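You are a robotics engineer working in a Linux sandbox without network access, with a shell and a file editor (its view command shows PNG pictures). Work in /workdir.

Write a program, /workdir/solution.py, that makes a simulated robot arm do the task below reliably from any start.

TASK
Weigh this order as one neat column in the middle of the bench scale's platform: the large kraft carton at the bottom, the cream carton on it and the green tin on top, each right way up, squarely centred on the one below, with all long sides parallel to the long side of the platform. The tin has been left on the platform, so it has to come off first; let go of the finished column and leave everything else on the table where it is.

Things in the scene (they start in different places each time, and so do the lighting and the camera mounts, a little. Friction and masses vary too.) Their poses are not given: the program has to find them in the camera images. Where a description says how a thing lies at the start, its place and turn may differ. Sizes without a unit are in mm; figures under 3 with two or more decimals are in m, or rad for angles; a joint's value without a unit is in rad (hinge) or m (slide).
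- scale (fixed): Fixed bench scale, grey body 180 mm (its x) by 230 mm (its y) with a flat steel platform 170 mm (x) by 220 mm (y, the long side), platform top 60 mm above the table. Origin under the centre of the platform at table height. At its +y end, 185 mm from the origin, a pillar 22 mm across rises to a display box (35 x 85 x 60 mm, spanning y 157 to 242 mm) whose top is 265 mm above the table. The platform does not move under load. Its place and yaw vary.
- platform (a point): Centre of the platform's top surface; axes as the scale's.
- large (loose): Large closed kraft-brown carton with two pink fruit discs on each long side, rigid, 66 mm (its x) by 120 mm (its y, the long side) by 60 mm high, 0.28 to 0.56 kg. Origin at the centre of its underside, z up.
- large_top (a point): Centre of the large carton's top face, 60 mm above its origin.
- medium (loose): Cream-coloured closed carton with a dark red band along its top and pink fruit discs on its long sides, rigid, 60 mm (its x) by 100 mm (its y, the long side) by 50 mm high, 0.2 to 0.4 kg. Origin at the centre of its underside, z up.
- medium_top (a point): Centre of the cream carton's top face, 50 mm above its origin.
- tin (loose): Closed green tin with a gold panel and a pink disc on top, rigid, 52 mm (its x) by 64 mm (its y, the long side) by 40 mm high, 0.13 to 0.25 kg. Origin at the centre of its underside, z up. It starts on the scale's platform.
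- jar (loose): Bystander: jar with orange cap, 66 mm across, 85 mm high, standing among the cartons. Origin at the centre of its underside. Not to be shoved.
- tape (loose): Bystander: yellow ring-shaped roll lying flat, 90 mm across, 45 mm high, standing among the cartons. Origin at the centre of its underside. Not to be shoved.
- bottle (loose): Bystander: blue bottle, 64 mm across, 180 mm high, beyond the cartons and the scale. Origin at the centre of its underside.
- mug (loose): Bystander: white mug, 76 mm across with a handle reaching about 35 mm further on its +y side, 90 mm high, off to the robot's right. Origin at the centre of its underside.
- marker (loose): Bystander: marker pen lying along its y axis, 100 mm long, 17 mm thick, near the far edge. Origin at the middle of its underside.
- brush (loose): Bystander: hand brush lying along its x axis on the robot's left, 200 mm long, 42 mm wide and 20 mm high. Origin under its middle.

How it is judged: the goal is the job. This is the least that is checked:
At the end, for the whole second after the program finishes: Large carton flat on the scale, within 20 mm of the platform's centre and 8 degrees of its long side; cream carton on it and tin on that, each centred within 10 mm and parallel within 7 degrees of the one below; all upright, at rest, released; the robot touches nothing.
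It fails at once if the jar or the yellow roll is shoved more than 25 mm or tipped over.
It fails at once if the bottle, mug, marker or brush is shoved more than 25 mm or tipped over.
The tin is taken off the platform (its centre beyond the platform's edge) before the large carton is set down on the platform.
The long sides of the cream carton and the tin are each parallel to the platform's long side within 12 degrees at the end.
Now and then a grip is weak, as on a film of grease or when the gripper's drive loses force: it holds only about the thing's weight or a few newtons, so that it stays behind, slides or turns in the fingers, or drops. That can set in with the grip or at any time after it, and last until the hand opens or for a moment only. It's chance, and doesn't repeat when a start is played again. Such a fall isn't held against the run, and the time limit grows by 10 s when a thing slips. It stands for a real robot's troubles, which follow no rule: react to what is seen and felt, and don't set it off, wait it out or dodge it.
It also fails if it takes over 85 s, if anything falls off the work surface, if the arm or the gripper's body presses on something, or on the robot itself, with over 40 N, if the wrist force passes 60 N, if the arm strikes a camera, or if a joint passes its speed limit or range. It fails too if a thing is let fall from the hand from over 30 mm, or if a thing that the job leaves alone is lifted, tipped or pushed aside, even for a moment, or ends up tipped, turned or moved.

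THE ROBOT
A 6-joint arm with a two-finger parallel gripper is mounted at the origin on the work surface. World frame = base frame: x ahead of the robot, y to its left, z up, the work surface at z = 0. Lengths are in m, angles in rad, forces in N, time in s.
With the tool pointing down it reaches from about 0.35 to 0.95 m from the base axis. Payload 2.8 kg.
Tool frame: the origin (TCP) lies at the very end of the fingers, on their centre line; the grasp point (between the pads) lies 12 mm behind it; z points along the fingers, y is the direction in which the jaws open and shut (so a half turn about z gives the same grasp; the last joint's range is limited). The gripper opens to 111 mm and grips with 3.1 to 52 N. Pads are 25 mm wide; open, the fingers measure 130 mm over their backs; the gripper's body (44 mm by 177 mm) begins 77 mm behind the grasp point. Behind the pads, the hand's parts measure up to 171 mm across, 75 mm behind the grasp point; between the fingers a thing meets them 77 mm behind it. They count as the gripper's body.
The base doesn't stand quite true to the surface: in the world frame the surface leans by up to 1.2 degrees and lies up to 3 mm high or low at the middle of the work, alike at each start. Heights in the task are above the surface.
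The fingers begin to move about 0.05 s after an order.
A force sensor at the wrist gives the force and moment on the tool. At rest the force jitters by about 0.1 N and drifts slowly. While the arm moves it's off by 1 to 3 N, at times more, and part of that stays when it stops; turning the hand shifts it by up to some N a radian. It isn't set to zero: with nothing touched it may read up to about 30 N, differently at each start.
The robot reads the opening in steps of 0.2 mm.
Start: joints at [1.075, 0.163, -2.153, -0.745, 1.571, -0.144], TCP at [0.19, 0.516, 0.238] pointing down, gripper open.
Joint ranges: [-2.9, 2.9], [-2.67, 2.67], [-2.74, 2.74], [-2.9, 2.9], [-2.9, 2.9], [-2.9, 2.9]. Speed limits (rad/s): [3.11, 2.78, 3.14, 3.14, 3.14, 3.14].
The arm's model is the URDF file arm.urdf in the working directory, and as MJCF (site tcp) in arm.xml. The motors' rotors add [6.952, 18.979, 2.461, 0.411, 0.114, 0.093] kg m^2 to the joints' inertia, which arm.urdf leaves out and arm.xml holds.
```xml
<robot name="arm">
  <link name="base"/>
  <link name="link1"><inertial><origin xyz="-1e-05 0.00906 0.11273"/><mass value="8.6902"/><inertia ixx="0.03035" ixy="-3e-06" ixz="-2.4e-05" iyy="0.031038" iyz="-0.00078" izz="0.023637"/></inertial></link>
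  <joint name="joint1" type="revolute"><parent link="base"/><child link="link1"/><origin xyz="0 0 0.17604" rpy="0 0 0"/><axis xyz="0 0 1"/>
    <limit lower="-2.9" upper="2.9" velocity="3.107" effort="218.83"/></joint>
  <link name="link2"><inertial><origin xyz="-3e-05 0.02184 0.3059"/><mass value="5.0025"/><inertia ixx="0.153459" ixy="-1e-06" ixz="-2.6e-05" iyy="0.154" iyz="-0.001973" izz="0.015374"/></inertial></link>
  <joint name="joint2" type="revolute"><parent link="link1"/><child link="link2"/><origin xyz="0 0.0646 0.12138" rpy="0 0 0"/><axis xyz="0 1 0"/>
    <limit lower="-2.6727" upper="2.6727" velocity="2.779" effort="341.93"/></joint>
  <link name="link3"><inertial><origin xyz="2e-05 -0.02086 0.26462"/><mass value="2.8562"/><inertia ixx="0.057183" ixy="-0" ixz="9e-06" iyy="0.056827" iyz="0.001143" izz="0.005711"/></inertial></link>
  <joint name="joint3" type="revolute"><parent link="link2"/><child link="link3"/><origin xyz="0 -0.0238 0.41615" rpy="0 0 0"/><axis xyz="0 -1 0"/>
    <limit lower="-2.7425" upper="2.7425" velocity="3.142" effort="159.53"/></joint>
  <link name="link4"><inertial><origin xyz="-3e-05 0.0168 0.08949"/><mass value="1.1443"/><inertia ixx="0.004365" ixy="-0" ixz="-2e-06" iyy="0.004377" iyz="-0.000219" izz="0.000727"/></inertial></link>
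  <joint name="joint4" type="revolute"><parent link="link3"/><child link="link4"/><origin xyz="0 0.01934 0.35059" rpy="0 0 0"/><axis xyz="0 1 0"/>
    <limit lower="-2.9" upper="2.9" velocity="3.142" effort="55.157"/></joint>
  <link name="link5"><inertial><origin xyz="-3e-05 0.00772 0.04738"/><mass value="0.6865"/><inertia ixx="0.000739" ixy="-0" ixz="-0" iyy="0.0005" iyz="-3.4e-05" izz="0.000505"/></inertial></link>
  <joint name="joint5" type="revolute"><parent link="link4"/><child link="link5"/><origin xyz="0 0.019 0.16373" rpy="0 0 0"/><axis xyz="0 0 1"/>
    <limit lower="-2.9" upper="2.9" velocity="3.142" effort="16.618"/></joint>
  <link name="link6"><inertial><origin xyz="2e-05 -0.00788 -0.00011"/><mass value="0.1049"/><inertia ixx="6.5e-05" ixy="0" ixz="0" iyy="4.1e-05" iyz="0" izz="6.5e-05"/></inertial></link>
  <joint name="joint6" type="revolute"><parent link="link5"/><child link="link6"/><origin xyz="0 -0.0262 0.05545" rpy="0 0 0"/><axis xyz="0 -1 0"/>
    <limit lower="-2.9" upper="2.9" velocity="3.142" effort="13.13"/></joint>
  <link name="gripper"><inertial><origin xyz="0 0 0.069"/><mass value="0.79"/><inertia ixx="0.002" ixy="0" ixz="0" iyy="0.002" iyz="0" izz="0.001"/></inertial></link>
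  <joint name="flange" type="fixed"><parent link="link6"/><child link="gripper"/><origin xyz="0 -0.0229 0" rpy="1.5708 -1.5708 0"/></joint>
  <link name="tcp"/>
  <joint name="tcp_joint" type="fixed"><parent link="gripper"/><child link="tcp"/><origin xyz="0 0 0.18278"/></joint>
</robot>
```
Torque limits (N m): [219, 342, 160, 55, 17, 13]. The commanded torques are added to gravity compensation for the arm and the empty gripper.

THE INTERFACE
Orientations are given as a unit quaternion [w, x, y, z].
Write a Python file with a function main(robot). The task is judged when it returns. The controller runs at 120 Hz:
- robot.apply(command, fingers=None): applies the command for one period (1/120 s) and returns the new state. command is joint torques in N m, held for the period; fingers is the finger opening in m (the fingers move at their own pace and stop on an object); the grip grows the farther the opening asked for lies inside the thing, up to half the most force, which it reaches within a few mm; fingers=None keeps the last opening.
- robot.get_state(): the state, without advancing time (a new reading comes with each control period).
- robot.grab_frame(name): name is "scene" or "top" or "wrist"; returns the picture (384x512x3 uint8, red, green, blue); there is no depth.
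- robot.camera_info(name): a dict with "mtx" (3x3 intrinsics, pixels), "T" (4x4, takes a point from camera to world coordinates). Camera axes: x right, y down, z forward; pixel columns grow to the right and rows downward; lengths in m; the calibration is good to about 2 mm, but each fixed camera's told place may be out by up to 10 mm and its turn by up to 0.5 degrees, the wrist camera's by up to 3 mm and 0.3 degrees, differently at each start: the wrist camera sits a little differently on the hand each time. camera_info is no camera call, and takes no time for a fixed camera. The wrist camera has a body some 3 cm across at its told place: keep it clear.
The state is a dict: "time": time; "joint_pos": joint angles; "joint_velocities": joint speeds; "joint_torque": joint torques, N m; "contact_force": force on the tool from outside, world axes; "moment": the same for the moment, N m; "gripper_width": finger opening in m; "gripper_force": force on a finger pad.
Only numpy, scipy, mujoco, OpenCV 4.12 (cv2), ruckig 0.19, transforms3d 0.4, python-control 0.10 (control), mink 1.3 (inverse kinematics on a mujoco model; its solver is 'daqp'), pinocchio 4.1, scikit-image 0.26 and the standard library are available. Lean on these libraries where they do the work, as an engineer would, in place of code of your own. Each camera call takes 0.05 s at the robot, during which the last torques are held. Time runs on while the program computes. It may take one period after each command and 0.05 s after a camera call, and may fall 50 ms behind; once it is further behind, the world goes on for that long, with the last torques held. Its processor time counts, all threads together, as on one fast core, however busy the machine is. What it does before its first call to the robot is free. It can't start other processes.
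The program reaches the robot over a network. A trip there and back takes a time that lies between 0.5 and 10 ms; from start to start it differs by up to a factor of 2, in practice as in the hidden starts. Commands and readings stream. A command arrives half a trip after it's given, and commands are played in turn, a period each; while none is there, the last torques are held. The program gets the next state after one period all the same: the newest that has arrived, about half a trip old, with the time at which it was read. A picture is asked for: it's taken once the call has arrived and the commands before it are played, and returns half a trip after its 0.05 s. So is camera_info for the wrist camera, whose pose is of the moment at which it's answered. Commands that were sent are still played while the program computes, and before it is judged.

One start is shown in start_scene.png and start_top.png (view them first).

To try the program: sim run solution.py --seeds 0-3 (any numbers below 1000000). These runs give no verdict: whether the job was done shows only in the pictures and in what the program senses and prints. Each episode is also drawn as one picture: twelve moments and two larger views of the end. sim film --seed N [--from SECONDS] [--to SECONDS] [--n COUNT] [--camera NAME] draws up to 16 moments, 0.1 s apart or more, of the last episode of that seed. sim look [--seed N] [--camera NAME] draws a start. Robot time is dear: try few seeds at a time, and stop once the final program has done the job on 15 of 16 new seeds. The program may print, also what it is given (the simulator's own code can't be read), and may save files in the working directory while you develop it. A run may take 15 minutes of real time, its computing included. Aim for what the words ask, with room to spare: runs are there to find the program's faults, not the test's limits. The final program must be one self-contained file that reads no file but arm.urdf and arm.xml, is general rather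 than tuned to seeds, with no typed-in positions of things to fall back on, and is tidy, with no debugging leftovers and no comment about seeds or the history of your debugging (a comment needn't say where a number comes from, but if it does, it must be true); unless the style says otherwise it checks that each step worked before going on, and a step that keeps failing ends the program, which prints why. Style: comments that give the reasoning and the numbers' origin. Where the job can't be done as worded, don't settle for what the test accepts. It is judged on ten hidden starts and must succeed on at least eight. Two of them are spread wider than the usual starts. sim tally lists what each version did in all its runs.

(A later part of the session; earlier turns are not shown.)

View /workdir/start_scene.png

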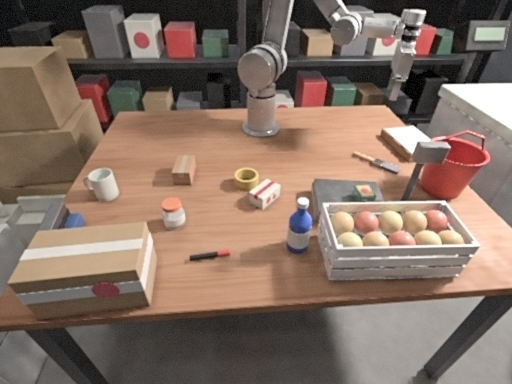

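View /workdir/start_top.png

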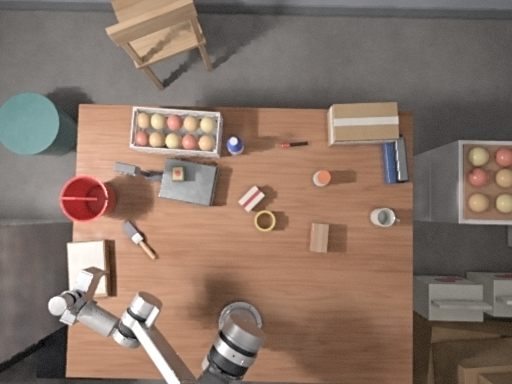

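```bash
cd /workdir; cat > solution.py <<'E'
"""Stack the large carton, the cream carton and the tin in the middle of the bench scale.

The top camera gives a rough map of the table. The wrist camera then measures each thing from
close above, before it is gripped, while it is held and after it is put down. The held thing and
what it goes on are seen by the same camera at the same turn of the hand, so the error of that
camera's mount cancels. Heights are finished by touch.

Conventions: a thing's pose is a 4x4 matrix at the centre of its TOP face, x along its long side,
z up. A hand pose is (x, y, z, yaw) of the TCP with the fingers down. The "hand frame" sits at
the TCP with z up, x towards the wrist camera and y along the jaws' travel.
"""
from dataclasses import dataclass

import cv2
import mink
import mujoco
import numpy as np
import ruckig
from scipy.interpolate import CubicSpline
from scipy.optimize import least_squares
from scipy.spatial.transform import Rotation

cv2.setNumThreads(1)  # all threads are charged to the program, so more of them gain nothing


class Failure(Exception):
    """The job cannot go on."""


class Mishap(Exception):
    """A step went wrong in a way that another try can mend."""


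# ---------------------------------------------------------------------------------- geometry

def frame(x=0.0, y=0.0, z=0.0, yaw=0.0):
    c, s = np.cos(yaw), np.sin(yaw)
    return np.array([[c, -s, 0, x], [s, c, 0, y], [0, 0, 1, z], [0, 0, 0, 1.0]])


def transform(pose, points):
    return np.asarray(points) @ pose[:3, :3].T + pose[:3, 3]


def yaw_of(pose):
    return np.arctan2(pose[1, 0], pose[0, 0])


def tilt_of(pose):
    return np.arccos(np.clip(pose[2, 2], -1, 1))


def wrap_half_turn(angle):
    """The boxes look the same after a half turn."""
    return (angle + np.pi / 2) % np.pi - np.pi / 2


def box_corners(xs, ys, zs):
    return np.array([(x, y, z) for x in xs for y in ys for z in zs])


def patch(xs, ys, z, step=0.008):
    """Points that cover a level rectangle."""
    return box_corners(*(np.linspace(a, b, int(abs(b - a) / step) + 2) for a, b in (xs, ys)), [z])


FINGERS_DOWN = np.diag([1.0, -1, -1, 1])  # hand frame <-> tool frame


# -------------------------------------------------------------------------------- the things

def rectangle(length, width):
    return lambda x, y: (abs(x) < length / 2) & (abs(y) < width / 2)


def disc(diameter):
    return lambda x, y: np.hypot(x, y) < diameter / 2


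def between(outer, inner):
    return lambda x, y: outer(x, y) & ~inner(x, y)


def outline(length, width, z=0.0):
    """The four sides of a level rectangle, as (start, end) pairs."""
    corners = [(sx * length / 2, sy * width / 2, z) for sx, sy in ((1, 1), (-1, 1), (-1, -1), (1, -1))]
    return [(corners[i - 1], corners[i]) for i in range(4)]


def stripe(length, width):
    return outline(length, width)[1::2]


@dataclass(eq=False)
class Thing:
    """Sizes are the task's; the sizes of markings were measured in rectified wrist pictures."""
    name: str
    size: tuple          # long side, short side, height
    stencil: list        # (colour, region of the top face's plane, weight); a perfect match is 1
    lines: list = ()     # straight edges in the picture that lie on the top face
    solid: bool = False  # whether the lower edges of the sides show well enough to be fitted
    depth: float = 0.0   # TCP below the top: pads just above the centre of mass, so it hangs level
    mass: float = 0.0    # middle of the task's range

    def corners(self):
        length, width, height = self.size
        return box_corners((-length / 2, length / 2), (-width / 2, width / 2), (0, -height))


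LARGE = Thing(
    "large carton", (0.120, 0.066, 0.060),
    [("kraft", rectangle(0.120, 0.066), 1.0),
     ("kraft", between(rectangle(0.150, 0.096), rectangle(0.124, 0.070)), -1.0)],
    outline(0.120, 0.066) + stripe(0.120, 0.0185), solid=True, depth=0.036, mass=0.42)
CREAM = Thing(
    "cream carton", (0.100, 0.060, 0.050),
    [("red", rectangle(0.100, 0.017), 0.5),
     ("pale", between(rectangle(0.100, 0.060), rectangle(0.100, 0.022)), 0.5),
     ("red", between(rectangle(0.124, 0.060), rectangle(0.104, 0.022)), -0.5)],
    outline(0.100, 0.060) + stripe(0.100, 0.017), solid=True, depth=0.032, mass=0.30)
TIN = Thing(  # its rounded green rim glints, so only the gold panel's edges are fitted
    "tin", (0.064, 0.052, 0.040),
    [("red", disc(0.023), 0.4),
     ("gold", between(rectangle(0.054, 0.042), disc(0.027)), 0.6),
     ("gold", between(rectangle(0.070, 0.058), rectangle(0.056, 0.044)), -0.6)],
    outline(0.054, 0.042), depth=0.028, mass=0.19)
SCALE = Thing(  # x points at the pillar, whose grey foot tells the two ends apart
    "scale", (0.220, 0.170, 0.060),
    [("pale", rectangle(0.220, 0.170), 0.85),
     ("pale", lambda x, y: rectangle(0.080, 0.030)(x - 0.155, y), 0.15),
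     ("pale", between(rectangle(0.270, 0.220), rectangle(0.234, 0.184)), -0.85)],
    outline(0.220, 0.170))
JAR = Thing("jar", (0.066, 0.066, 0.085),
            [("orange", disc(0.052), 1.0), ("orange", between(disc(0.090), disc(0.068)), -1.0)])
ROLL = Thing("roll", (0.090, 0.090, 0.045),
             [("yellow", between(disc(0.090), disc(0.070)), 1.0), ("yellow", disc(0.050), -1.0)])
BOTTLE = Thing("bottle", (0.064, 0.064, 0.180),
               [("blue", between(disc(0.060), disc(0.030)), 1.0),
                ("blue", between(disc(0.130), disc(0.090)), -2.0)])
BOTTLE_SHOULDER = 0.12  # rough height of the blue part that shows from above

ORDER = (LARGE, CREAM, TIN)
ROUND_THINGS = (JAR, ROLL, BOTTLE)
# Display box over the pillar, from the task: 157 to 242 mm out, 35 wide, top 265 above the table.
DISPLAY = box_corners((0.157, 0.242), (-0.0175, 0.0175), (0.205, 0.145))
PILLAR = box_corners((0.110, 0.200), (-0.025, 0.025), (-0.060, -0.030))


# ------------------------------------------------------------------------------------ vision

WOOD = np.array([150.0, 112.0, 88.0])  # the table in a wrist picture; all are balanced to this
WOOD_HUE = 23.2                        # its hue in degrees
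# Colour: (hue from, to, softness in degrees, saturation from, to), set around sampled pixels.
# Kraft is only 5 degrees yellower than the wood, but hue hardly changes with grain or shadow.
COLOURS = {
    "kraft": (WOOD_HUE + 2.2, WOOD_HUE + 11, 2.0, 0.12, 0.55),
    "wood": (WOOD_HUE - 5, WOOD_HUE + 3.2, 1.5, 0.20, 0.75),
    "red": (-25, 9, 6.0, 0.25, 2.0),
    "gold": (31, 52, 5.0, 0.22, 2.0),
    "yellow": (40, 65, 6.0, 0.25, 2.0),
    "orange": (12, WOOD_HUE - 1, 2.0, 0.44, 2.0),
    "blue": (200, 250, 10.0, 0.25, 2.0),
    "pale": (-1000, 1000, 1.0, -1.0, 0.20),
}


def soft_range(value, low, high, softness):
    return np.clip(np.minimum(value - low, high - value) / softness + 0.5, 0, 1)


def white_balance(image):
    """Gains that give the table, the commonest brown in the picture, its reference colour."""
    pixels = image[::3, ::3].astype(np.float32)
    hue, saturation, _ = cv2.split(cv2.cvtColor(pixels, cv2.COLOR_RGB2HSV))
    brown = pixels[(hue > 10) & (hue < 35) & (saturation > 0.25)]
    if len(brown) < 1000:
        raise Failure("the table does not show in the picture")
    chroma = np.median(brown / brown[:, 1:2], axis=0)
    return (WOOD / WOOD[1] / chroma).astype(np.float32)


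class View:
    """A picture with its camera, in which things are found (`match`) and measured (`fit`)."""

    def __init__(self, image, intrinsics, camera_pose, gains, blockers=()):
        self.centre = camera_pose[:3, 3]
        self.projection = intrinsics @ np.linalg.inv(camera_pose)[:3]
        rgb = cv2.GaussianBlur(image.astype(np.float32), (0, 0), 0.7) * gains
        hue, self.saturation, _ = cv2.split(cv2.cvtColor(rgb, cv2.COLOR_RGB2HSV))
        self.hue = np.where(hue > 300, hue - 360, hue)
        # Edge features: brightness, green against magenta (weighted most, as it parts kraft from
        # wood) and red against blue. Logarithms make a step as large in shadow as in light.
        mix = np.float32([[0.33, 0.33, 0.33], [-2, 4, -2], [1, 0, -1]])
        self.features = cv2.transform(cv2.log(rgb + 8), mix)
        self.open = np.ones(image.shape[:2], np.float32)
        for points in blockers:
            cv2.fillConvexPoly(self.open, cv2.convexHull(self.project(points).astype(np.int32)), 0)

    def project(self, points):
        pixels = points @ self.projection[:, :3].T + self.projection[:, 3]
        return pixels[..., :2] / pixels[..., 2:]

    def colour(self, name):
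        hue_low, hue_high, softness, low, high = COLOURS[name]
        return (soft_range(self.hue, hue_low, hue_high, softness)
                * soft_range(self.saturation, low, high, 0.06) * self.open)

    def rectify(self, picture, corner, shape, cell, z):
        """Resample a picture on a level grid at height z; rows run along x, columns along y."""
        grid = np.array([[0, cell, corner[0]], [cell, 0, corner[1]], [0, 0, z], [0, 0, 1]])
        return cv2.warpPerspective(picture, self.projection @ grid, (shape[1], shape[0]),
                                   flags=cv2.INTER_LINEAR | cv2.WARP_INVERSE_MAP)

    def match(self, thing, centre, reach, z, cell):
        """The best level pose of a thing's stencil within `reach` of `centre`, and its score."""
        radius = int((0.205 if thing is SCALE else thing.size[0] / 2 + 0.035) / cell)
        span = (np.broadcast_to(reach, 2) / cell).astype(int)
        corner = np.asarray(centre[:2]) - (span + radius) * cell
        maps = {name: self.rectify(self.colour(name), corner, 2 * (span + radius) + 1, cell, z)
                for name in {part[0] for part in thing.stencil}}
        x, y = np.mgrid[-radius:radius + 1, -radius:radius + 1] * cell
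        turns = [0] if thing in ROUND_THINGS else range(0, 360 if thing is SCALE else 180, 6)
        best = (-np.inf, None)
        for yaw in np.radians(turns):
            along, across = np.cos(yaw) * x + np.sin(yaw) * y, np.cos(yaw) * y - np.sin(yaw) * x
            kernels = {name: np.zeros(x.shape, np.float32) for name in maps}
            for name, region, weight in thing.stencil:
                inside = region(along, across)
                kernels[name][inside] += weight / inside.sum()
            scores = sum(cv2.matchTemplate(maps[name], kernels[name], cv2.TM_CCORR) for name in maps)
            _, score, _, (column, row) = cv2.minMaxLoc(scores)
            if score > best[0]:
                best = (score, frame(*(corner + (np.array([row, column]) + radius) * cell), z, yaw))
        return best[1], best[0]

    def edge_pieces(self, thing, pose):
        """The edges that face the camera, cut into pieces of about 10 mm (n x 2 ends x 3)."""
        lines = list(thing.lines)
        if thing.solid:
            camera = transform(np.linalg.inv(pose), self.centre)
            for start, end in outline(*thing.size[:2], -thing.size[2]):
                middle = np.add(start, end)[:2] / 2
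                if (camera[:2] - middle) @ middle / np.linalg.norm(middle) > 0.005:
                    lines.append((start, end))
        pieces = []
        for start, end in np.array(lines):
            cuts = np.linspace(0.05, 0.95, int(np.linalg.norm(end - start) / 0.010) + 1)
            points = start + cuts[:, None] * (end - start)
            pieces.append(np.stack([points[:-1], points[1:]], axis=1))
        return np.concatenate(pieces)

    def find_edges(self, ends, reach):
        """Across each piece, the strongest step within `reach` pixels, preferring near ones."""
        direction = ends[:, 1] - ends[:, 0]
        normal = direction[:, ::-1] * [1, -1] / np.linalg.norm(direction, axis=1, keepdims=True)
        offsets = np.arange(-reach - 2, reach + 3)
        samples = (ends[:, 0, None, None] + np.linspace(0, 1, 8)[:, None, None] * direction[:, None, None]
                   + offsets[:, None] * normal[:, None, None]).astype(np.float32)
        grid = samples.reshape(-1, len(offsets), 2)
        shape = samples.shape[:3]
        seen = cv2.remap(self.open, grid, None, cv2.INTER_NEAREST).reshape(shape).min(axis=(1, 2)) > 0
        profile = cv2.remap(self.features, grid, None, cv2.INTER_LINEAR).reshape(*shape, 3).mean(axis=1)
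        step = np.linalg.norm(profile[:, 2:] - profile[:, :-2], axis=2)
        before, here, after = step[:, :-2], step[:, 1:-1], step[:, 2:]
        peaks = np.where((here >= before) & (here > after), here, 0)
        # The root keeps a strong edge further off from winning over a faint one in the right place.
        pick = np.arange(len(ends)), np.argmax(np.sqrt(peaks) / (1 + (offsets[2:-2] / reach) ** 2), axis=1)
        bend = np.minimum(before[pick] - 2 * here[pick] + after[pick], -1e-6)
        shift = offsets[2:-2][pick[1]] + np.clip((before[pick] - after[pick]) / (2 * bend), -1, 1)
        found = seen & (peaks[pick] > 0.03)  # pixel noise alone gives steps of about half that
        return ends.mean(axis=1) + shift[:, None] * normal, normal, seen, found

    def fit(self, thing, guess, spread, reaches=(7, 4, 3)):
        """Refine a pose on the picture's edges; `spread` is the guess's 6-axis uncertainty.

        Returns the pose and the share of the visible edge pieces that lie within a pixel of it.
        """
        def moved(change):
            step = frame(*change[:3])
            step[:3, :3] = Rotation.from_rotvec(change[3:]).as_matrix()
            return guess @ step

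        def misses(change):
            return np.sum((self.project(transform(moved(change), middles)) - edge) * normal, axis=1)[found]

        def residuals(change):
            miss = misses(change) / 0.4  # edges are found to about 0.4 pixel
            robust = np.sign(miss) * np.sqrt(reach * np.log1p(miss ** 2 / reach))  # Cauchy loss
            return np.r_[robust, change / spread]

        change = np.zeros(6)
        for reach in reaches:
            pieces = self.edge_pieces(thing, moved(change))
            middles = pieces.mean(axis=1)
            edge, normal, seen, found = self.find_edges(self.project(transform(moved(change), pieces)), reach)
            if found.sum() < 8:
                return guess, 0.0
            change = least_squares(residuals, change, x_scale=spread, method="lm", ftol=1e-4, max_nfev=100).x
        return moved(change), np.sum(abs(misses(change)) < 1.0) / seen.sum()


# --------------------------------------------------------------------------------------- arm

PERIOD = 1 / 120
FULLY_OPEN = 0.111
SPEED_LIMITS = np.array([3.11, 2.78, 3.14, 3.14, 3.14, 3.14])
# Joint friction (N m, N m s), fitted to logged torques. Joint 5 does not move while the fingers
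# point down; its figures are a guess between its neighbours'.
DRY_FRICTION = np.array([14.8, 22.5, 11.2, 4.15, 1.0, 0.71])
WET_FRICTION = np.array([14.8, 24.9, 6.4, 2.0, 0.5, 0.3])
BANDWIDTH = 22.0   # rad/s; leaves phase margin for some 20 ms of network and sampling delay
KNOCK_FORCE = 25.0  # well over the sensor's error in motion, well under the 40 N allowed


class Arm:
    """Computed-torque control along Cartesian paths, with the fingers pointing down."""

    def __init__(self, robot):
        self.model = mujoco.MjModel.from_xml_path("arm.xml")
        self.model.opt.gravity[:] = 0  # the robot adds gravity compensation itself
        self.data = mujoco.MjData(self.model)
        self.solver = mink.Configuration(self.model)
        self.task = mink.FrameTask("tcp", "site", position_cost=1.0, orientation_cost=1.0)
        self.robot = robot
        self.state = robot.get_state()
        self.target, self.target_speed = np.array(self.state["joint_pos"]), np.zeros(6)
        hand = self.hand()
        self.pose = np.r_[hand[:3, 3], yaw_of(hand)]  # as commanded; the yaw is never wrapped
        self.integral = np.zeros(6)
        self.force = np.array(self.state["contact_force"])
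        self.opening = FULLY_OPEN
        self.payload = 0.0

    def hand(self):
        """The measured hand frame."""
        self.data.qpos[:] = self.state["joint_pos"]
        mujoco.mj_kinematics(self.model, self.data)
        tool = frame(*self.data.site_xpos[0])
        tool[:3, :3] = self.data.site_xmat[0].reshape(3, 3)
        return tool @ FINGERS_DOWN

    def joint_path(self, poses):
        self.solver.update(self.target)
        joints = []
        for pose in poses:
            self.task.set_target(mink.SE3.from_matrix(frame(*pose) @ FINGERS_DOWN))
            for _ in range(10):
                step = mink.solve_ik(self.solver, [self.task], 1.0, "daqp", damping=1e-8, limits=[])
                self.solver.integrate_inplace(step, 1.0)
                if abs(step).max() < 1e-3:
                    break
            if abs(step).max() > 1e-3 or np.any(abs(self.solver.q) > self.model.jnt_range[:, 1] - 0.02):
                raise Failure(f"the hand cannot reach {np.round(pose, 3)}")
            joints.append(self.solver.q.copy())
        return np.array(joints)

    def tick(self, position, speed, acceleration, feedback=True):
        """One control period. The newest reading answers the previous period's target."""
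        error = self.target - self.state["joint_pos"]
        speed_error = self.target_speed - self.state["joint_velocities"]
        self.target, self.target_speed = position, speed
        # The integral leaks, or it would wind up against a stuck joint and make it hunt.
        self.integral += (error - 2.0 * self.integral) * PERIOD
        correction = BANDWIDTH ** 2 * (error + 4.0 * self.integral) + 1.6 * BANDWIDTH * speed_error
        self.data.qpos[:], self.data.qvel[:] = position, speed
        self.data.qacc[:] = acceleration + feedback * correction
        mujoco.mj_inverse(self.model, self.data)
        jacobian = np.zeros((3, 6))
        mujoco.mj_jacSite(self.model, self.data, jacobian, None, 0)
        torque = self.data.qfrc_inverse + jacobian[2] * 9.81 * self.payload
        if feedback:
            # Friction is cancelled in the direction the joint should go, which at a standstill
            # is towards its target. Cancelling only 90 % keeps a joint from chattering there.
            torque += 0.9 * DRY_FRICTION * np.tanh((speed + 8.0 * error) / 0.008) + WET_FRICTION * speed
        self.state = self.robot.apply(torque, self.opening)
        self.force += 0.35 * (self.state["contact_force"] - self.force)  # smooths over 20 ms

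    def wait(self, seconds):
        for _ in range(round(seconds / PERIOD)):
            self.tick(self.target, np.zeros(6), np.zeros(6))

    def rest(self):
        """Leave the arm to its friction, so that it stays put while pictures are worked on."""
        self.tick(self.target, np.zeros(6), np.zeros(6), feedback=False)

    def follow(self, poses, speed, acceleration, stop):
        """Run through evenly spaced hand poses. Brakes and returns False if stop() turns true."""
        knots = np.linspace(0, 1, len(poses))
        path, hand_path = CubicSpline(knots, self.joint_path(poses)), CubicSpline(knots, poses)
        length = np.linalg.norm(hand_path(knots, 1)[:, :3], axis=1).max() + 1e-4
        turn = (abs(path(knots, 1)) / SPEED_LIMITS).max() + 1e-4
        timer, request, progress = ruckig.Ruckig(1, PERIOD), ruckig.InputParameter(1), ruckig.OutputParameter(1)
        request.target_position = [1.0]
        # No joint goes over 60 % of its speed limit, or gets there in less than 0.3 s.
        request.max_velocity = [min(speed / length, 0.6 / turn)]
        request.max_acceleration = [min(acceleration / length, 2.0 / turn)]
        request.max_jerk = [request.max_acceleration[0] / 0.1]
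        stopped, result = False, ruckig.Result.Working
        while result == ruckig.Result.Working:
            if not stopped and stop():
                stopped = True
                request.control_interface = ruckig.ControlInterface.Velocity
                request.max_jerk = [request.max_jerk[0] * 4]
            result = timer.update(request, progress)
            progress.pass_to_input(request)
            s, rate, push = progress.new_position[0], progress.new_velocity[0], progress.new_acceleration[0]
            self.tick(path(s), path(s, 1) * rate, path(s, 1) * push + path(s, 2) * rate ** 2)
        self.pose = hand_path(s)
        self.rest()
        return not stopped

    def move_to_height(self, z, speed, acceleration, stop):
        return self.follow(np.linspace(self.pose, np.r_[self.pose[:2], z, self.pose[3]], 6),
                           speed, acceleration, stop)

    def move_fingers(self, opening):
        """Order an opening and wait until the fingers stand still, there or on a thing."""
        self.opening = opening
        self.wait(0.12)  # they start 0.05 s late
        for _ in range(50):
            before = self.state["gripper_width"]
            self.wait(0.05)
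            if abs(self.state["gripper_width"] - before) < 0.0003:
                break
        self.rest()


# ---------------------------------------------------------------------------- keeping clear

CELL = 0.003
MAP_CORNER, MAP_SHAPE = np.array([0.05, -0.75]), (330, 500)
WORK_CENTRE, WORK_REACH = (0.56, 0.0), np.array([0.30, 0.56])  # what the arm can reach in front
NEAREST_REACH = 0.40   # with the fingers down and low, joint 3 runs out of range at 0.385
CLUTTER_HEIGHT = 0.14  # for large things that the task does not list; small ones lie flat
FLAT_HEIGHT = 0.025    # covers the marker (17 mm) and the brush (20 mm)


def hand_parts(opening):
    """The undersides of the fingers, the body, the wrist camera and the wrist, in the hand frame."""
    finger = patch((-0.013, 0.013), (opening / 2, opening / 2 + 0.010), 0.0, 0.004)
    return [np.vstack([finger, finger * [1, -1, 1]]),
            patch((-0.022, 0.022), (-0.089, 0.089), 0.087),
            patch((0.022, 0.095), (-0.015, 0.035), 0.140),
            patch((-0.045, 0.045), (-0.045, 0.045), 0.183, 0.015)]


def hand_in_view(opening):
    """Convex pieces of the hand that hide part of a wrist picture, in the hand frame."""
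    inner = opening / 2 - 0.002
    finger = np.vstack([box_corners((-0.015, 0.015), (inner, inner + 0.013), (-0.002,)),
                        box_corners((-0.018, 0.018), (inner, inner + 0.016), (0.090,))])
    rail = box_corners((-0.020, 0.020), (inner, 0.2), (0.080, 0.090))
    body = box_corners((-0.022, 0.024), (-0.2, 0.2), (0.088, 0.13))
    return [finger, finger * [1, -1, 1], rail, rail * [1, -1, 1], body]


def cells(points):
    """Row and column indices of world points in the map."""
    index = np.rint((points[..., :2] - MAP_CORNER) / CELL).astype(int)
    return np.clip(index[..., 0], 0, MAP_SHAPE[0] - 1), np.clip(index[..., 1], 0, MAP_SHAPE[1] - 1)


def footprint(points):
    mask = np.zeros(MAP_SHAPE, np.uint8)
    cv2.fillConvexPoly(mask, cv2.convexHull(np.stack(cells(points)[::-1], axis=1).astype(np.int32)), 1)
    return mask


def brush(radius):
    return cv2.getStructuringElement(cv2.MORPH_ELLIPSE, (2 * round(radius / CELL) + 1,) * 2)


def distance_to(mask):
    return cv2.distanceTransform((~mask).astype(np.uint8), cv2.DIST_L2, 5) * CELL


def solids(thing, pose):
    """A thing's convex pieces as sets of world points."""
    if thing in ROUND_THINGS:
        turns = np.linspace(0, 2 * np.pi, 16, endpoint=False)
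        rim = np.c_[np.cos(turns), np.sin(turns), 0 * turns] * thing.size[0] / 2
        return [transform(pose, np.vstack([rim, rim - [0, 0, thing.size[2]]]))]
    if thing is SCALE:  # the body stands out 5 mm all round the platform
        body = box_corners((-0.115, 0.115), (-0.090, 0.090), (0, -0.060))
        return [transform(pose, piece) for piece in (body, PILLAR, DISPLAY)]
    return [transform(pose, thing.corners())]


class Table:
    """Where everything is: poses of the known things and a height map of the rest."""

    def __init__(self, view):
        self.poses = {}
        for thing in (SCALE, *ORDER, *ROUND_THINGS):
            self.poses[thing] = self.search(view, thing)
            if self.poses[thing] is None:
                if thing not in ROUND_THINGS:
                    raise Failure(f"the top camera does not show the {thing.name}")
                del self.poses[thing]  # it is then avoided as clutter
        self.clutter = self.find_clutter(view)
        self.top_error = np.zeros(2)

    def search(self, view, thing):
        """Find a thing anywhere in the top picture (the tin at first only on the platform)."""
        centre, reach, z = WORK_CENTRE, WORK_REACH, thing.size[2]
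        if thing is TIN and TIN not in self.poses:
            centre, reach, z = self.poses[SCALE][:2, 3], 0.14, z + SCALE.size[2]
        pose, score = view.match(thing, centre, reach, BOTTLE_SHOULDER if thing is BOTTLE else z,
                                 0.008 if thing is SCALE else 0.004)
        pose[2, 3] = z
        return pose if score > 0.3 else None

    def find_clutter(self, view):
        other = view.rectify(view.colour("wood"), MAP_CORNER, MAP_SHAPE, CELL, 0.0) < 0.5
        for thing, pose in self.poses.items():
            for points in solids(thing, pose):
                # What the piece hides: its shadow on the table as cast from the camera.
                shadow = view.centre + (points - view.centre) * view.centre[2] / (view.centre[2] - points[:, 2:])
                other &= cv2.dilate(footprint(shadow), brush(0.012)) == 0
        other = cv2.morphologyEx(other.astype(np.uint8), cv2.MORPH_OPEN, brush(0.003))
        large = cv2.morphologyEx(cv2.morphologyEx(other, cv2.MORPH_CLOSE, brush(0.009)),
                                 cv2.MORPH_OPEN, brush(0.030))
        return np.maximum(other * FLAT_HEIGHT, large * CLUTTER_HEIGHT).astype(np.float32)

    def correct_top_camera(self, error):
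        """Its mount errors shift the whole map nearly alike, by up to about 25 mm."""
        self.top_error += error
        for pose in self.poses.values():
            pose[:2, 3] += error
        self.clutter = cv2.warpAffine(self.clutter, np.c_[np.eye(2), error[::-1] / CELL], MAP_SHAPE[::-1],
                                      flags=cv2.INTER_NEAREST)

    def heights(self, without=()):
        heights = self.clutter.copy()
        for thing, pose in self.poses.items():
            if thing not in without:
                for points in solids(thing, pose):
                    heights = np.maximum(heights, footprint(points) * np.float32(points[:, 2].max()))
        return heights

    def on_platform(self, thing):
        """Whether any part of the thing might be over the platform."""
        return np.any(footprint(solids(thing, self.poses[thing])[0]) & footprint(solids(SCALE, self.poses[SCALE])[0]))

    def free_spot(self, thing, near):
        """The place nearest to `near` with room for the thing, the open fingers and the hand."""
        heights = self.heights(without=[thing])
        x, y = np.indices(MAP_SHAPE) * CELL + MAP_CORNER[:, None, None]
        room = np.minimum(distance_to(heights > 0) - thing.size[0] / 2, distance_to(heights > 0.09) - 0.075)
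        cost = np.hypot(x - near[0], y - near[1]) + 10 * np.maximum(0.050 - room, 0)
        cost[(abs(np.hypot(x, y) - 0.6) > 0.6 - NEAREST_REACH - 0.02) | (x < 0.25)] = np.inf
        best = np.unravel_index(np.argmin(cost), MAP_SHAPE)
        if room[best] < 0.02:
            raise Failure(f"there is no free place to put the {thing.name} down")
        return np.array([x[best], y[best]])


# --------------------------------------------------------------------------------------- job

GAP = 0.015  # kept beside and above everything on the way; covers the table's lean at the work
# Uncertainty of a guess along and about a thing's own axes (m, rad).
LYING_FLAT = np.array([0.01, 0.01, 0.008, 0.01, 0.01, 0.1])
FALLEN = np.array([0.01, 0.01, 0.03, 0.2, 0.2, 0.1])
GOOD_FIT = 0.6
# A layer is done again if it is further off than 40 % of what the task allows between layers.
OFFSET_LIMIT, TURN_LIMIT = 0.004, np.radians(2.8)
TRIES = 5


@dataclass
class Grip:
    pose: np.ndarray  # hand pose
    width: float      # of the thing between the pads
    opening: float    # for going in and out


class Job:
    def __init__(self, robot):
        self.robot = robot
        self.arm = Arm(robot)
        self.home = self.arm.pose.copy()  # here the arm hides nothing from the top camera
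        self.mount = np.linalg.inv(self.arm.hand()) @ robot.camera_info("wrist")["T"]
        self.intrinsics = robot.camera_info("wrist")["mtx"]
        self.wrist_gains = None
        self.table = Table(self.top_view())
        self.poses = self.table.poses
        self.measured = set()  # things measured from close by and not touched since
        self.column = []       # layers seen to be in place, from the bottom
        self.stack_yaw = None  # the hand's turn for all work at the column
        self.held = self.grip = self.in_hand = None

    def report(self, text):
        print(f"{self.arm.state['time']:5.1f} s  {text}")

    # ---- seeing

    def top_view(self):
        info, image = self.robot.camera_info("top"), self.robot.grab_frame("top")
        return View(image, info["mtx"], info["T"], white_balance(image))

    def wrist_view(self):
        self.arm.wait(0.1)
        self.arm.rest()
        image = self.robot.grab_frame("wrist")
        self.arm.rest()
        if self.wrist_gains is None:  # later pictures may show more carton than table
            self.wrist_gains = white_balance(image)
        hand = self.arm.hand()
        blockers = [transform(hand, piece) for piece in hand_in_view(self.arm.state["gripper_width"])]
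        return View(image, self.intrinsics, hand @ self.mount, self.wrist_gains, blockers)

    def look_at(self, point, yaw, distance):
        """Take a wrist picture from nearly straight above a point, so that no sides show.

        The camera is tilted towards the fingers and sees only 14 degrees ahead of the vertical,
        so it goes a little past the point.
        """
        camera = transform(frame(*point, yaw), [0.11 * distance, 0, distance])
        goal = transform(frame(*camera, yaw), -self.mount[:3, 3])
        goal[:2] *= max(1, NEAREST_REACH / np.hypot(*goal[:2]))
        self.arm.opening = FULLY_OPEN
        self.travel(np.r_[goal, yaw])
        return self.wrist_view()

    def measure(self, view, thing, reach, tops=None):
        """Update a thing's pose from a wrist picture; `tops` are the heights it may have fallen to."""
        known = self.poses[thing]
        cell = 0.003 if thing is SCALE else 0.002
        guess, score = max((view.match(thing, known[:2, 3], reach, z, cell) for z in tops or [known[2, 3]]),
                           key=lambda result: result[1])
        pose, quality = view.fit(thing, guess, LYING_FLAT)
        if quality < 0.9 and thing is not SCALE:
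            leaning, leaning_quality = view.fit(thing, guess, FALLEN, (10, 7, 4, 3))
            if leaning_quality > quality + 0.15:
                pose, quality = leaning, leaning_quality
        if score < 0.45 or quality < GOOD_FIT:
            return False
        self.poses[thing] = pose
        self.measured.add(thing)
        return True

    def measure_scale(self):
        rough = self.poses[SCALE]
        view = self.look_at(rough[:3, 3], self.nearest_yaw(yaw_of(rough), rough[:2, 3]), 0.40)
        if not self.measure(view, SCALE, 0.04):
            raise Failure("the wrist camera does not show the scale where the top camera did")
        exact, self.poses[SCALE] = self.poses[SCALE], rough
        self.table.correct_top_camera(exact[:2, 3] - rough[:2, 3])
        self.poses[SCALE] = exact
        self.stack_yaw = self.nearest_yaw(yaw_of(exact), exact[:2, 3])
        self.measure(view, TIN, 0.03)

    def locate(self, thing, yaw):
        """Measure a thing from close above; if it is not where it should be, search for it."""
        if not self.measure(self.look_at(self.poses[thing][:3, 3], yaw, 0.25), thing, 0.03):
            self.search(thing)
            if not self.measure(self.look_at(self.poses[thing][:3, 3], self.arm.pose[3], 0.25), thing, 0.03):
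                raise Failure(f"the {thing.name} cannot be measured")

    def search(self, thing):
        """Find a thing that may have fallen: first from above its last place, then everywhere."""
        floors = [0.0] + [self.poses[below][2, 3] for below in (SCALE, *self.column) if below is not thing]
        tops = [floor + thing.size[2] for floor in floors]
        for everywhere in (False, True):
            if everywhere:
                self.travel(self.home)
                pose = self.table.search(self.top_view(), thing)
                if pose is None:
                    break
                pose[:2, 3] += self.table.top_error
                self.poses[thing] = pose
            place = self.poses[thing][:2, 3]
            view = self.look_at([*place, tops[0]], self.nearest_yaw(self.arm.pose[3], place), 0.42)
            if self.measure(view, thing, 0.11, tops):
                self.measured.discard(thing)  # seen only from afar
                return
        raise Failure(f"the {thing.name} is not to be seen right way up")

    def check_hold(self):
        """Measure the held thing in the hand; False if it has turned or slid far in the fingers."""
        view = self.wrist_view()
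        self.check_not_dropped()
        hand = self.arm.hand()
        # The pads fix its turn, except about the jaws' axis.
        spread = np.r_[0.01, 0.01, 0.01, np.where(abs(self.in_hand[1, :3]) > 0.7, 0.1, 0.01)]
        pose, quality = view.fit(self.held, hand @ self.in_hand, spread, (14, 9, 5, 3))
        seen = np.linalg.inv(hand) @ pose
        if quality < GOOD_FIT or tilt_of(seen) > np.radians(5) or seen[2, 3] < 0.015:
            return False
        self.in_hand = seen
        return True

    # ---- moving

    def nearest_yaw(self, yaw, place):
        """Of a turn and its half turns, the one nearest the hand's that joint 6 can take there."""
        options = [option for option in yaw + np.pi * np.arange(-2, 3) if self.wrist_can_take(option, place)]
        return min(options, key=lambda option: abs(option - self.arm.pose[3]))

    @staticmethod
    def wrist_can_take(yaw, place):
        """Joint 6 is the bearing less the yaw, give or take the arm's sideways offset."""
        return abs(np.arctan2(place[1], place[0]) - yaw) < 2.5

    def dropped(self):
        return self.held is not None and self.arm.state["gripper_width"] < self.grip.width - 0.006

    def check_not_dropped(self):
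        if self.dropped():
            thing = self.held
            self.let_go()
            raise Mishap(f"the {thing.name} slipped out of the fingers")

    def guard(self, force):
        """A stop condition: the held thing is gone, or the wrist force has changed by `force`."""
        start = self.arm.force.copy()
        return lambda: self.dropped() or np.linalg.norm(self.arm.force - start) > force

    def run_path(self, poses):
        """Carrying is gentler, so that inertia adds little to the load on the grip."""
        speed, acceleration = (0.40, 1.2) if self.held else (0.55, 2.0)
        if np.ptp(poses, axis=0).max() > 0.0005:
            if not self.arm.follow(poses, speed, acceleration, self.guard(KNOCK_FORCE)):
                self.check_not_dropped()
                raise Failure("the hand ran into something")

    def go_to_height(self, z):
        self.run_path(np.linspace(self.arm.pose, np.r_[self.arm.pose[:2], z, self.arm.pose[3]], 6))

    def travel(self, goal, sag=0.0):
        """Go up as far as needed, across and down, ending no lower than GAP above anything.

        The way across bows round the base, and round bystanders that a load could fall on.
        `sag` is how much lower than thought the load may hang.
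        """
        start = self.arm.pose
        hand = np.vstack(hand_parts(FULLY_OPEN)[1:] + hand_parts(self.arm.opening)[:1]
                         + hand_parts(self.arm.state["gripper_width"])[:1])
        load = np.zeros((0, 3))
        if self.held:
            length, width, height = self.held.size
            load = transform(self.in_hand, patch((-length / 2, length / 2), (-width / 2, width / 2), -height - sag))
            underfoot = cv2.dilate(self.table.heights(without=[self.held, SCALE, *self.column]), brush(GAP)) > 0
        points = np.vstack([hand, load])
        ceiling = cv2.dilate(self.table.heights(without=[self.held]), brush(GAP)) + GAP

        share = np.linspace(0, 1, 31)[:, None]
        sideways = np.array([start[1] - goal[1], goal[0] - start[0], 0, 0])
        routes = []
        for bow in (0, 0.1, -0.1, 0.2, -0.2, 0.3, -0.3, 0.4, -0.4):
            path = start + share * (goal - start) + 4 * bow * share * (1 - share) * sideways
            swept = np.stack([transform(frame(*pose), points) for pose in path])
            needed = (ceiling[cells(swept)] - points[:, 2]).max(axis=1)
            distance = np.linalg.norm(np.diff(path[:, :2], axis=0), axis=1).sum()
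            cost = distance + 2 * max(needed.max() - min(start[2], goal[2]), 0)
            cost += 100 * max(NEAREST_REACH - np.hypot(path[:, 0], path[:, 1]).min(), 0)
            if self.held:
                cost += 6 * distance * underfoot[cells(swept[:, len(hand):])].mean()
            routes.append((cost, path, needed))
        _, path, needed = min(routes, key=lambda route: route[0])

        end = max(goal[2], needed[-1])
        path[:, 2] = np.linspace(start[2], end, len(path))
        if np.any(path[:, 2] < needed):
            path[:, 2] = np.linspace(max(start[2], needed.max()), max(end, needed.max()), len(path))
        self.go_to_height(path[0, 2])
        self.run_path(path)
        self.go_to_height(end)

    # ---- gripping

    def plan_grip(self, thing):
        """The grip with the most room round the hand; the plain one unless something is near."""
        pose = self.poses[thing]
        heights = self.table.heights(without=[thing])
        options, rooms = [], {}
        for quarter in range(-4, 5):
            yaw = yaw_of(pose) + quarter * np.pi / 2
            width = thing.size[0 if quarter % 2 else 1]
            if width > FULLY_OPEN - 0.01 or not self.wrist_can_take(yaw, pose[:2, 3]):
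                continue
            opening = min(width + 0.024, FULLY_OPEN)
            for depth in (thing.depth, 0.020):
                for shift in (0, 0.012, -0.012):
                    place = transform(frame(*transform(pose, [0, 0, -depth]), yaw), [shift, 0, 0])
                    room = 0.015
                    for part in hand_parts(opening):
                        level = round(place[2] + part[0, 2] - 0.006, 3)
                        if level not in rooms:
                            rooms[level] = distance_to(heights > max(level, 0))
                        room = min(room, rooms[level][cells(transform(frame(*place, yaw), part))].min())
                    # Each departure from the plain grip must buy a few mm of room.
                    merit = (room - 0.005 * (quarter % 2) - 0.003 * (depth != thing.depth) - 0.004 * (shift != 0)
                             - 0.0005 * abs(yaw - self.stack_yaw))
                    options.append((merit, room, Grip(np.r_[place, yaw], width, opening)))
        return max(options, key=lambda option: option[0])[:0:-1]

    def pick(self, thing):
        if thing not in self.measured:
            self.locate(thing, self.plan_grip(thing)[0].pose[3])
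        grip, room = self.plan_grip(thing)
        if room < CELL:
            raise Failure(f"there is no room for the hand at the {thing.name}")
        self.arm.opening = grip.opening
        self.travel(grip.pose)
        self.arm.move_fingers(grip.opening)
        self.measured.discard(thing)
        above = self.arm.pose[2]
        if not self.arm.move_to_height(grip.pose[2], 0.10, 1.0, self.guard(10.0)):
            self.arm.move_to_height(above, 0.2, 1.0, lambda: False)
            raise Mishap(f"the fingers met something on the way down to the {thing.name}")
        self.arm.move_fingers(grip.width - 0.015)  # well inside: full grip, and a loss shows at once
        if abs(self.arm.state["gripper_width"] - grip.width) > 0.004:
            self.arm.move_fingers(grip.opening)
            raise Mishap(f"the fingers did not close squarely on the {thing.name}")
        self.held, self.grip = thing, grip
        self.in_hand = np.linalg.inv(self.arm.hand()) @ self.poses[thing]
        self.arm.payload = thing.mass

    def let_go(self):
        self.poses[self.held] = self.arm.hand() @ self.in_hand
        self.held, self.arm.payload = None, 0.0
        self.arm.move_fingers(self.grip.opening)

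    def hand_pose_for(self, place, yaw):
        """The hand pose that puts the middle of the held thing's underside at `place`."""
        hand_yaw = yaw - wrap_half_turn(yaw_of(self.in_hand) - np.pi / 4) - np.pi / 4
        underside = transform(self.in_hand, [0, 0, -self.held.size[2]])
        return np.r_[transform(frame(*place, hand_yaw), -underside), hand_yaw]

    def touch_down(self, z, force):
        """Creep down until the support pushes back with `force`, and let go.

        A weak grip slides instead of passing the force on, so the move ends in any case 8 mm
        under the expected height z, which is more than the error of that height.
        """
        self.arm.wait(0.08)
        start = self.arm.force[2]
        self.arm.move_to_height(z - 0.008, 0.018, 1.0, lambda: self.dropped() or self.arm.force[2] - start > force)
        self.check_not_dropped()
        self.let_go()

    def put_aside(self, near, crooked=False):
        """Put the held thing on the table. A crooked one is pressed flat before it is let go."""
        thing = self.held
        goal = self.hand_pose_for([*self.table.free_spot(thing, near), 0.0], self.stack_yaw)
        self.travel(goal, sag=0.03 if crooked else 0.0)
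        self.touch_down(goal[2], 15.0 if crooked else 5.0)

    def goal_for(self, thing):
        """Middle of the top of what the thing belongs on, and the platform's direction."""
        layer = ORDER.index(thing)
        return self.poses[ORDER[layer - 1] if layer else SCALE][:3, 3], self.stack_yaw

    def error_of(self, thing):
        (place, yaw), pose = self.goal_for(thing), self.poses[thing]
        return transform(pose, [0, 0, -thing.size[2]]) - place, abs(wrap_half_turn(yaw_of(pose) - yaw))

    def in_place(self, thing):
        offset, turn = self.error_of(thing)
        return np.hypot(*offset[:2]) < OFFSET_LIMIT and abs(offset[2]) < 0.010 and turn < TURN_LIMIT

    def stack(self, thing):
        self.pick(thing)
        self.travel(self.hand_pose_for(*self.goal_for(thing)))
        if not self.check_hold():
            self.put_aside(self.arm.pose[:2], crooked=True)
            raise Mishap(f"the {thing.name} turned in the fingers and was put down")
        goal = self.hand_pose_for(*self.goal_for(thing))
        self.run_path(np.linspace(self.arm.pose, goal + [0, 0, 0.008, 0], 6))
        self.touch_down(goal[2], 5.0)
        self.locate(thing, self.stack_yaw)
        offset, turn = self.error_of(thing)
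        result = f"{1000 * np.hypot(*offset[:2]):.1f} mm and {np.degrees(turn):.1f} degrees off"
        if not self.in_place(thing):
            raise Mishap(f"the {thing.name} stands {result}")
        self.column.append(thing)
        self.report(f"{thing.name} stacked, {result}")

    def clear(self, thing):
        self.pick(thing)
        self.put_aside(self.poses[SCALE][:2, 3])
        self.report(f"{thing.name} taken off the platform")

    def run(self):
        self.measure_scale()
        tries = dict.fromkeys(ORDER, 0)
        while len(self.column) < len(ORDER):
            due, *later = ORDER[len(self.column):]
            in_the_way = [thing for thing in later if self.table.on_platform(thing)]
            thing = max(in_the_way, key=lambda other: self.poses[other][2, 3], default=due)
            tries[thing] += 1
            if tries[thing] > TRIES:
                raise Failure(f"the {thing.name} was moved {TRIES} times without success")
            try:
                if in_the_way:
                    self.clear(thing)
                else:
                    self.stack(thing)
            except Mishap as mishap:
                self.report(mishap)
                if thing not in self.measured:
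                    self.search(thing)


def main(robot):
    try:
        job = Job(robot)
        job.run()
        job.report("the column is finished")
    except Failure as failure:
        print(f"Stopped: {failure}")
E
cat > dev/test_top.py <<'E'
import sys,pickle,time,glob,cv2,numpy as np
sys.path.insert(0,'.'); import solution as S
sh,L=pickle.load(open('data/p1_0_780.pkl','rb')); K,T=sh[0]['K'],sh[0]['T']
files=[f'pics/look_{i}.png' for i in range(1,7)]+sorted(glob.glob('looks/top_*.png'),key=lambda f:int(f[10:-4]))
om=S.View.match; sc=[]
def m(self,*a):
    r=om(self,*a); sc.append(r[1]); return r
S.View.match=m; out=[]
for f in files:
    im=cv2.imread(f)[...,::-1].copy(); sc.clear(); t=time.process_time()
    v=S.View(im,K,T,S.white_balance(im))
    try: tb=S.Table(v)
    except S.Failure as e: print(f,e,sc); continue
    print(f,np.round(sc,2),round(time.process_time()-t,2))
    r=v.rectify(im,S.MAP_CORNER,S.MAP_SHAPE,S.CELL,0.05).copy()
    H=tb.heights()
    for lv,c in ((0.01,(0,255,0)),(0.13,(0,0,255))):
        cs,_=cv2.findContours((H>lv).astype(np.uint8),cv2.RETR_LIST,cv2.CHAIN_APPROX_NONE); cv2.drawContours(r,cs,-1,c)
    out.append(r[70:,40:440][::-1,::-1,::-1])
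while len(out)%5: out.append(out[0]*0)
cv2.imwrite('m.png',np.vstack([np.hstack(out[k:k+5]) for k in range(0,len(out),5)]))
E
python3 dev/test_top.py
```

View /workdir/m.png

```text
pics/look_1.png [0.84 0.9  0.64 0.31 0.65 0.63 0.35] 0.1
pics/look_2.png the top camera does not show the tin [0.8303301334381104, 0.7338029146194458, 0.8199784755706787, 0.2716176509857178]
pics/look_3.png the top camera does not show the tin [0.8051637411117554, 0.5588999390602112, 0.5000000596046448, 0.2200368344783783]
pics/look_4.png the top camera does not show the tin [0.7916631698608398, 0.6614479422569275, 0.5426337122917175, 0.25892412662506104]
pics/look_5.png the top camera does not show the tin [0.8072640895843506, 0.5965428352355957, 0.6598891019821167, 0.21972645819187164]
pics/look_6.png the top camera does not show the tin [0.8102539777755737, 0.6563479900360107, 0.6202247142791748, 0.18872372806072235]
looks/top_7.png the top camera does not show the tin [0.8068656921386719, 0.5496556162834167, 0.5134443640708923, 0.24780716001987457]
looks/top_8.png the top camera does not show the tin [0.8230332136154175, 0.5847939848899841, 0.5464756488800049, 0.21689388155937195]
looks/top_9.png the top camera does not show the tin [0.8168216943740845, 0.6683165431022644, 0.6802679300308228, 0.2461954951286316]
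looks/top_10.png the top camera does not show the tin [0.8025275468826294, 0.6663698554039001, 0.5033218264579773, 0.2710159122943878]
looks/top_11.png the top camera does not show the tin [0.8446831107139587, 0.6251247525215149, 0.8325448632240295, 0.23305997252464294]
looks/top_12.png the top camera does not show the tin [0.8663442134857178, 0.7098851799964905, 0.8223210573196411, 0.29647135734558105]
looks/top_13.png the top camera does not show the tin [0.8334258794784546, 0.6454335451126099, 0.5000001192092896, 0.2392338663339615]
looks/top_14.png the top camera does not show the tin [0.8233875632286072, 0.6301555633544922, 0.6268136501312256, 0.25182077288627625]
looks/top_15.png the top camera does not show the tin [0.8079402446746826, 0.6212279796600342, 0.5000001192092896, 0.23515203595161438]
looks/top_16.png the top camera does not show the tin [0.8469017744064331, 0.748227596282959, 0.7853175401687622, 0.2869517207145691]
looks/top_17.png the top camera does not show the tin [0.7640211582183838, 0.6092681884765625, 0.5000001192092896, 0.21525008976459503]
looks/top_18.png the top camera does not show the tin [0.8013685941696167, 0.5593924522399902, 0.6478908061981201, 0.23295533657073975]
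looks/top_19.png the top camera does not show the tin [0.8158887624740601, 0.6016550064086914, 0.6462430357933044, 0.2209007740020752]
looks/top_20.png the top camera does not show the tin [0.8455173373222351, 0.8253816366195679, 0.516404390335083, 0.23147954046726227]
looks/top_21.png the top camera does not show the tin [0.8294308185577393, 0.5938478708267212, 0.5449699759483337, 0.22880642116069794]
looks/top_22.png the top camera does not show the tin [0.8264328241348267, 0.8462364673614502, 0.5304007530212402, 0.2550649344921112]
looks/top_23.png the top camera does not show the tin [0.8266565799713135, 0.5576549768447876, 0.551485002040863, 0.1939208060503006]
looks/top_24.png the top camera does not show the tin [0.8701686859130859, 0.543087363243103, 0.7892426252365112, 0.2321808934211731]
looks/top_25.png the top camera does not show the tin [0.7866790294647217, 0.5790702104568481, 0.5, 0.19475515186786652]
looks/top_26.png the top camera does not show the tin [0.8076779246330261, 0.5596071481704712, 0.7002178430557251, 0.22249934077262878]
looks/top_27.png the top camera does not show the tin [0.8144023418426514, 0.770931601524353, 0.6887673139572144, 0.289248526096344]
looks/top_28.png the top camera does not show the tin [0.8460663557052612, 0.5929012298583984, 0.7817479372024536, 0.23654085397720337]
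looks/top_29.png the top camera does not show the tin [0.8451200723648071, 0.7268229722976685, 0.8326190114021301, 0.20500224828720093]
looks/top_30.png the top camera does not show the tin [0.8533104658126831, 0.8276362419128418, 0.8224502801895142, 0.28459855914115906]
```

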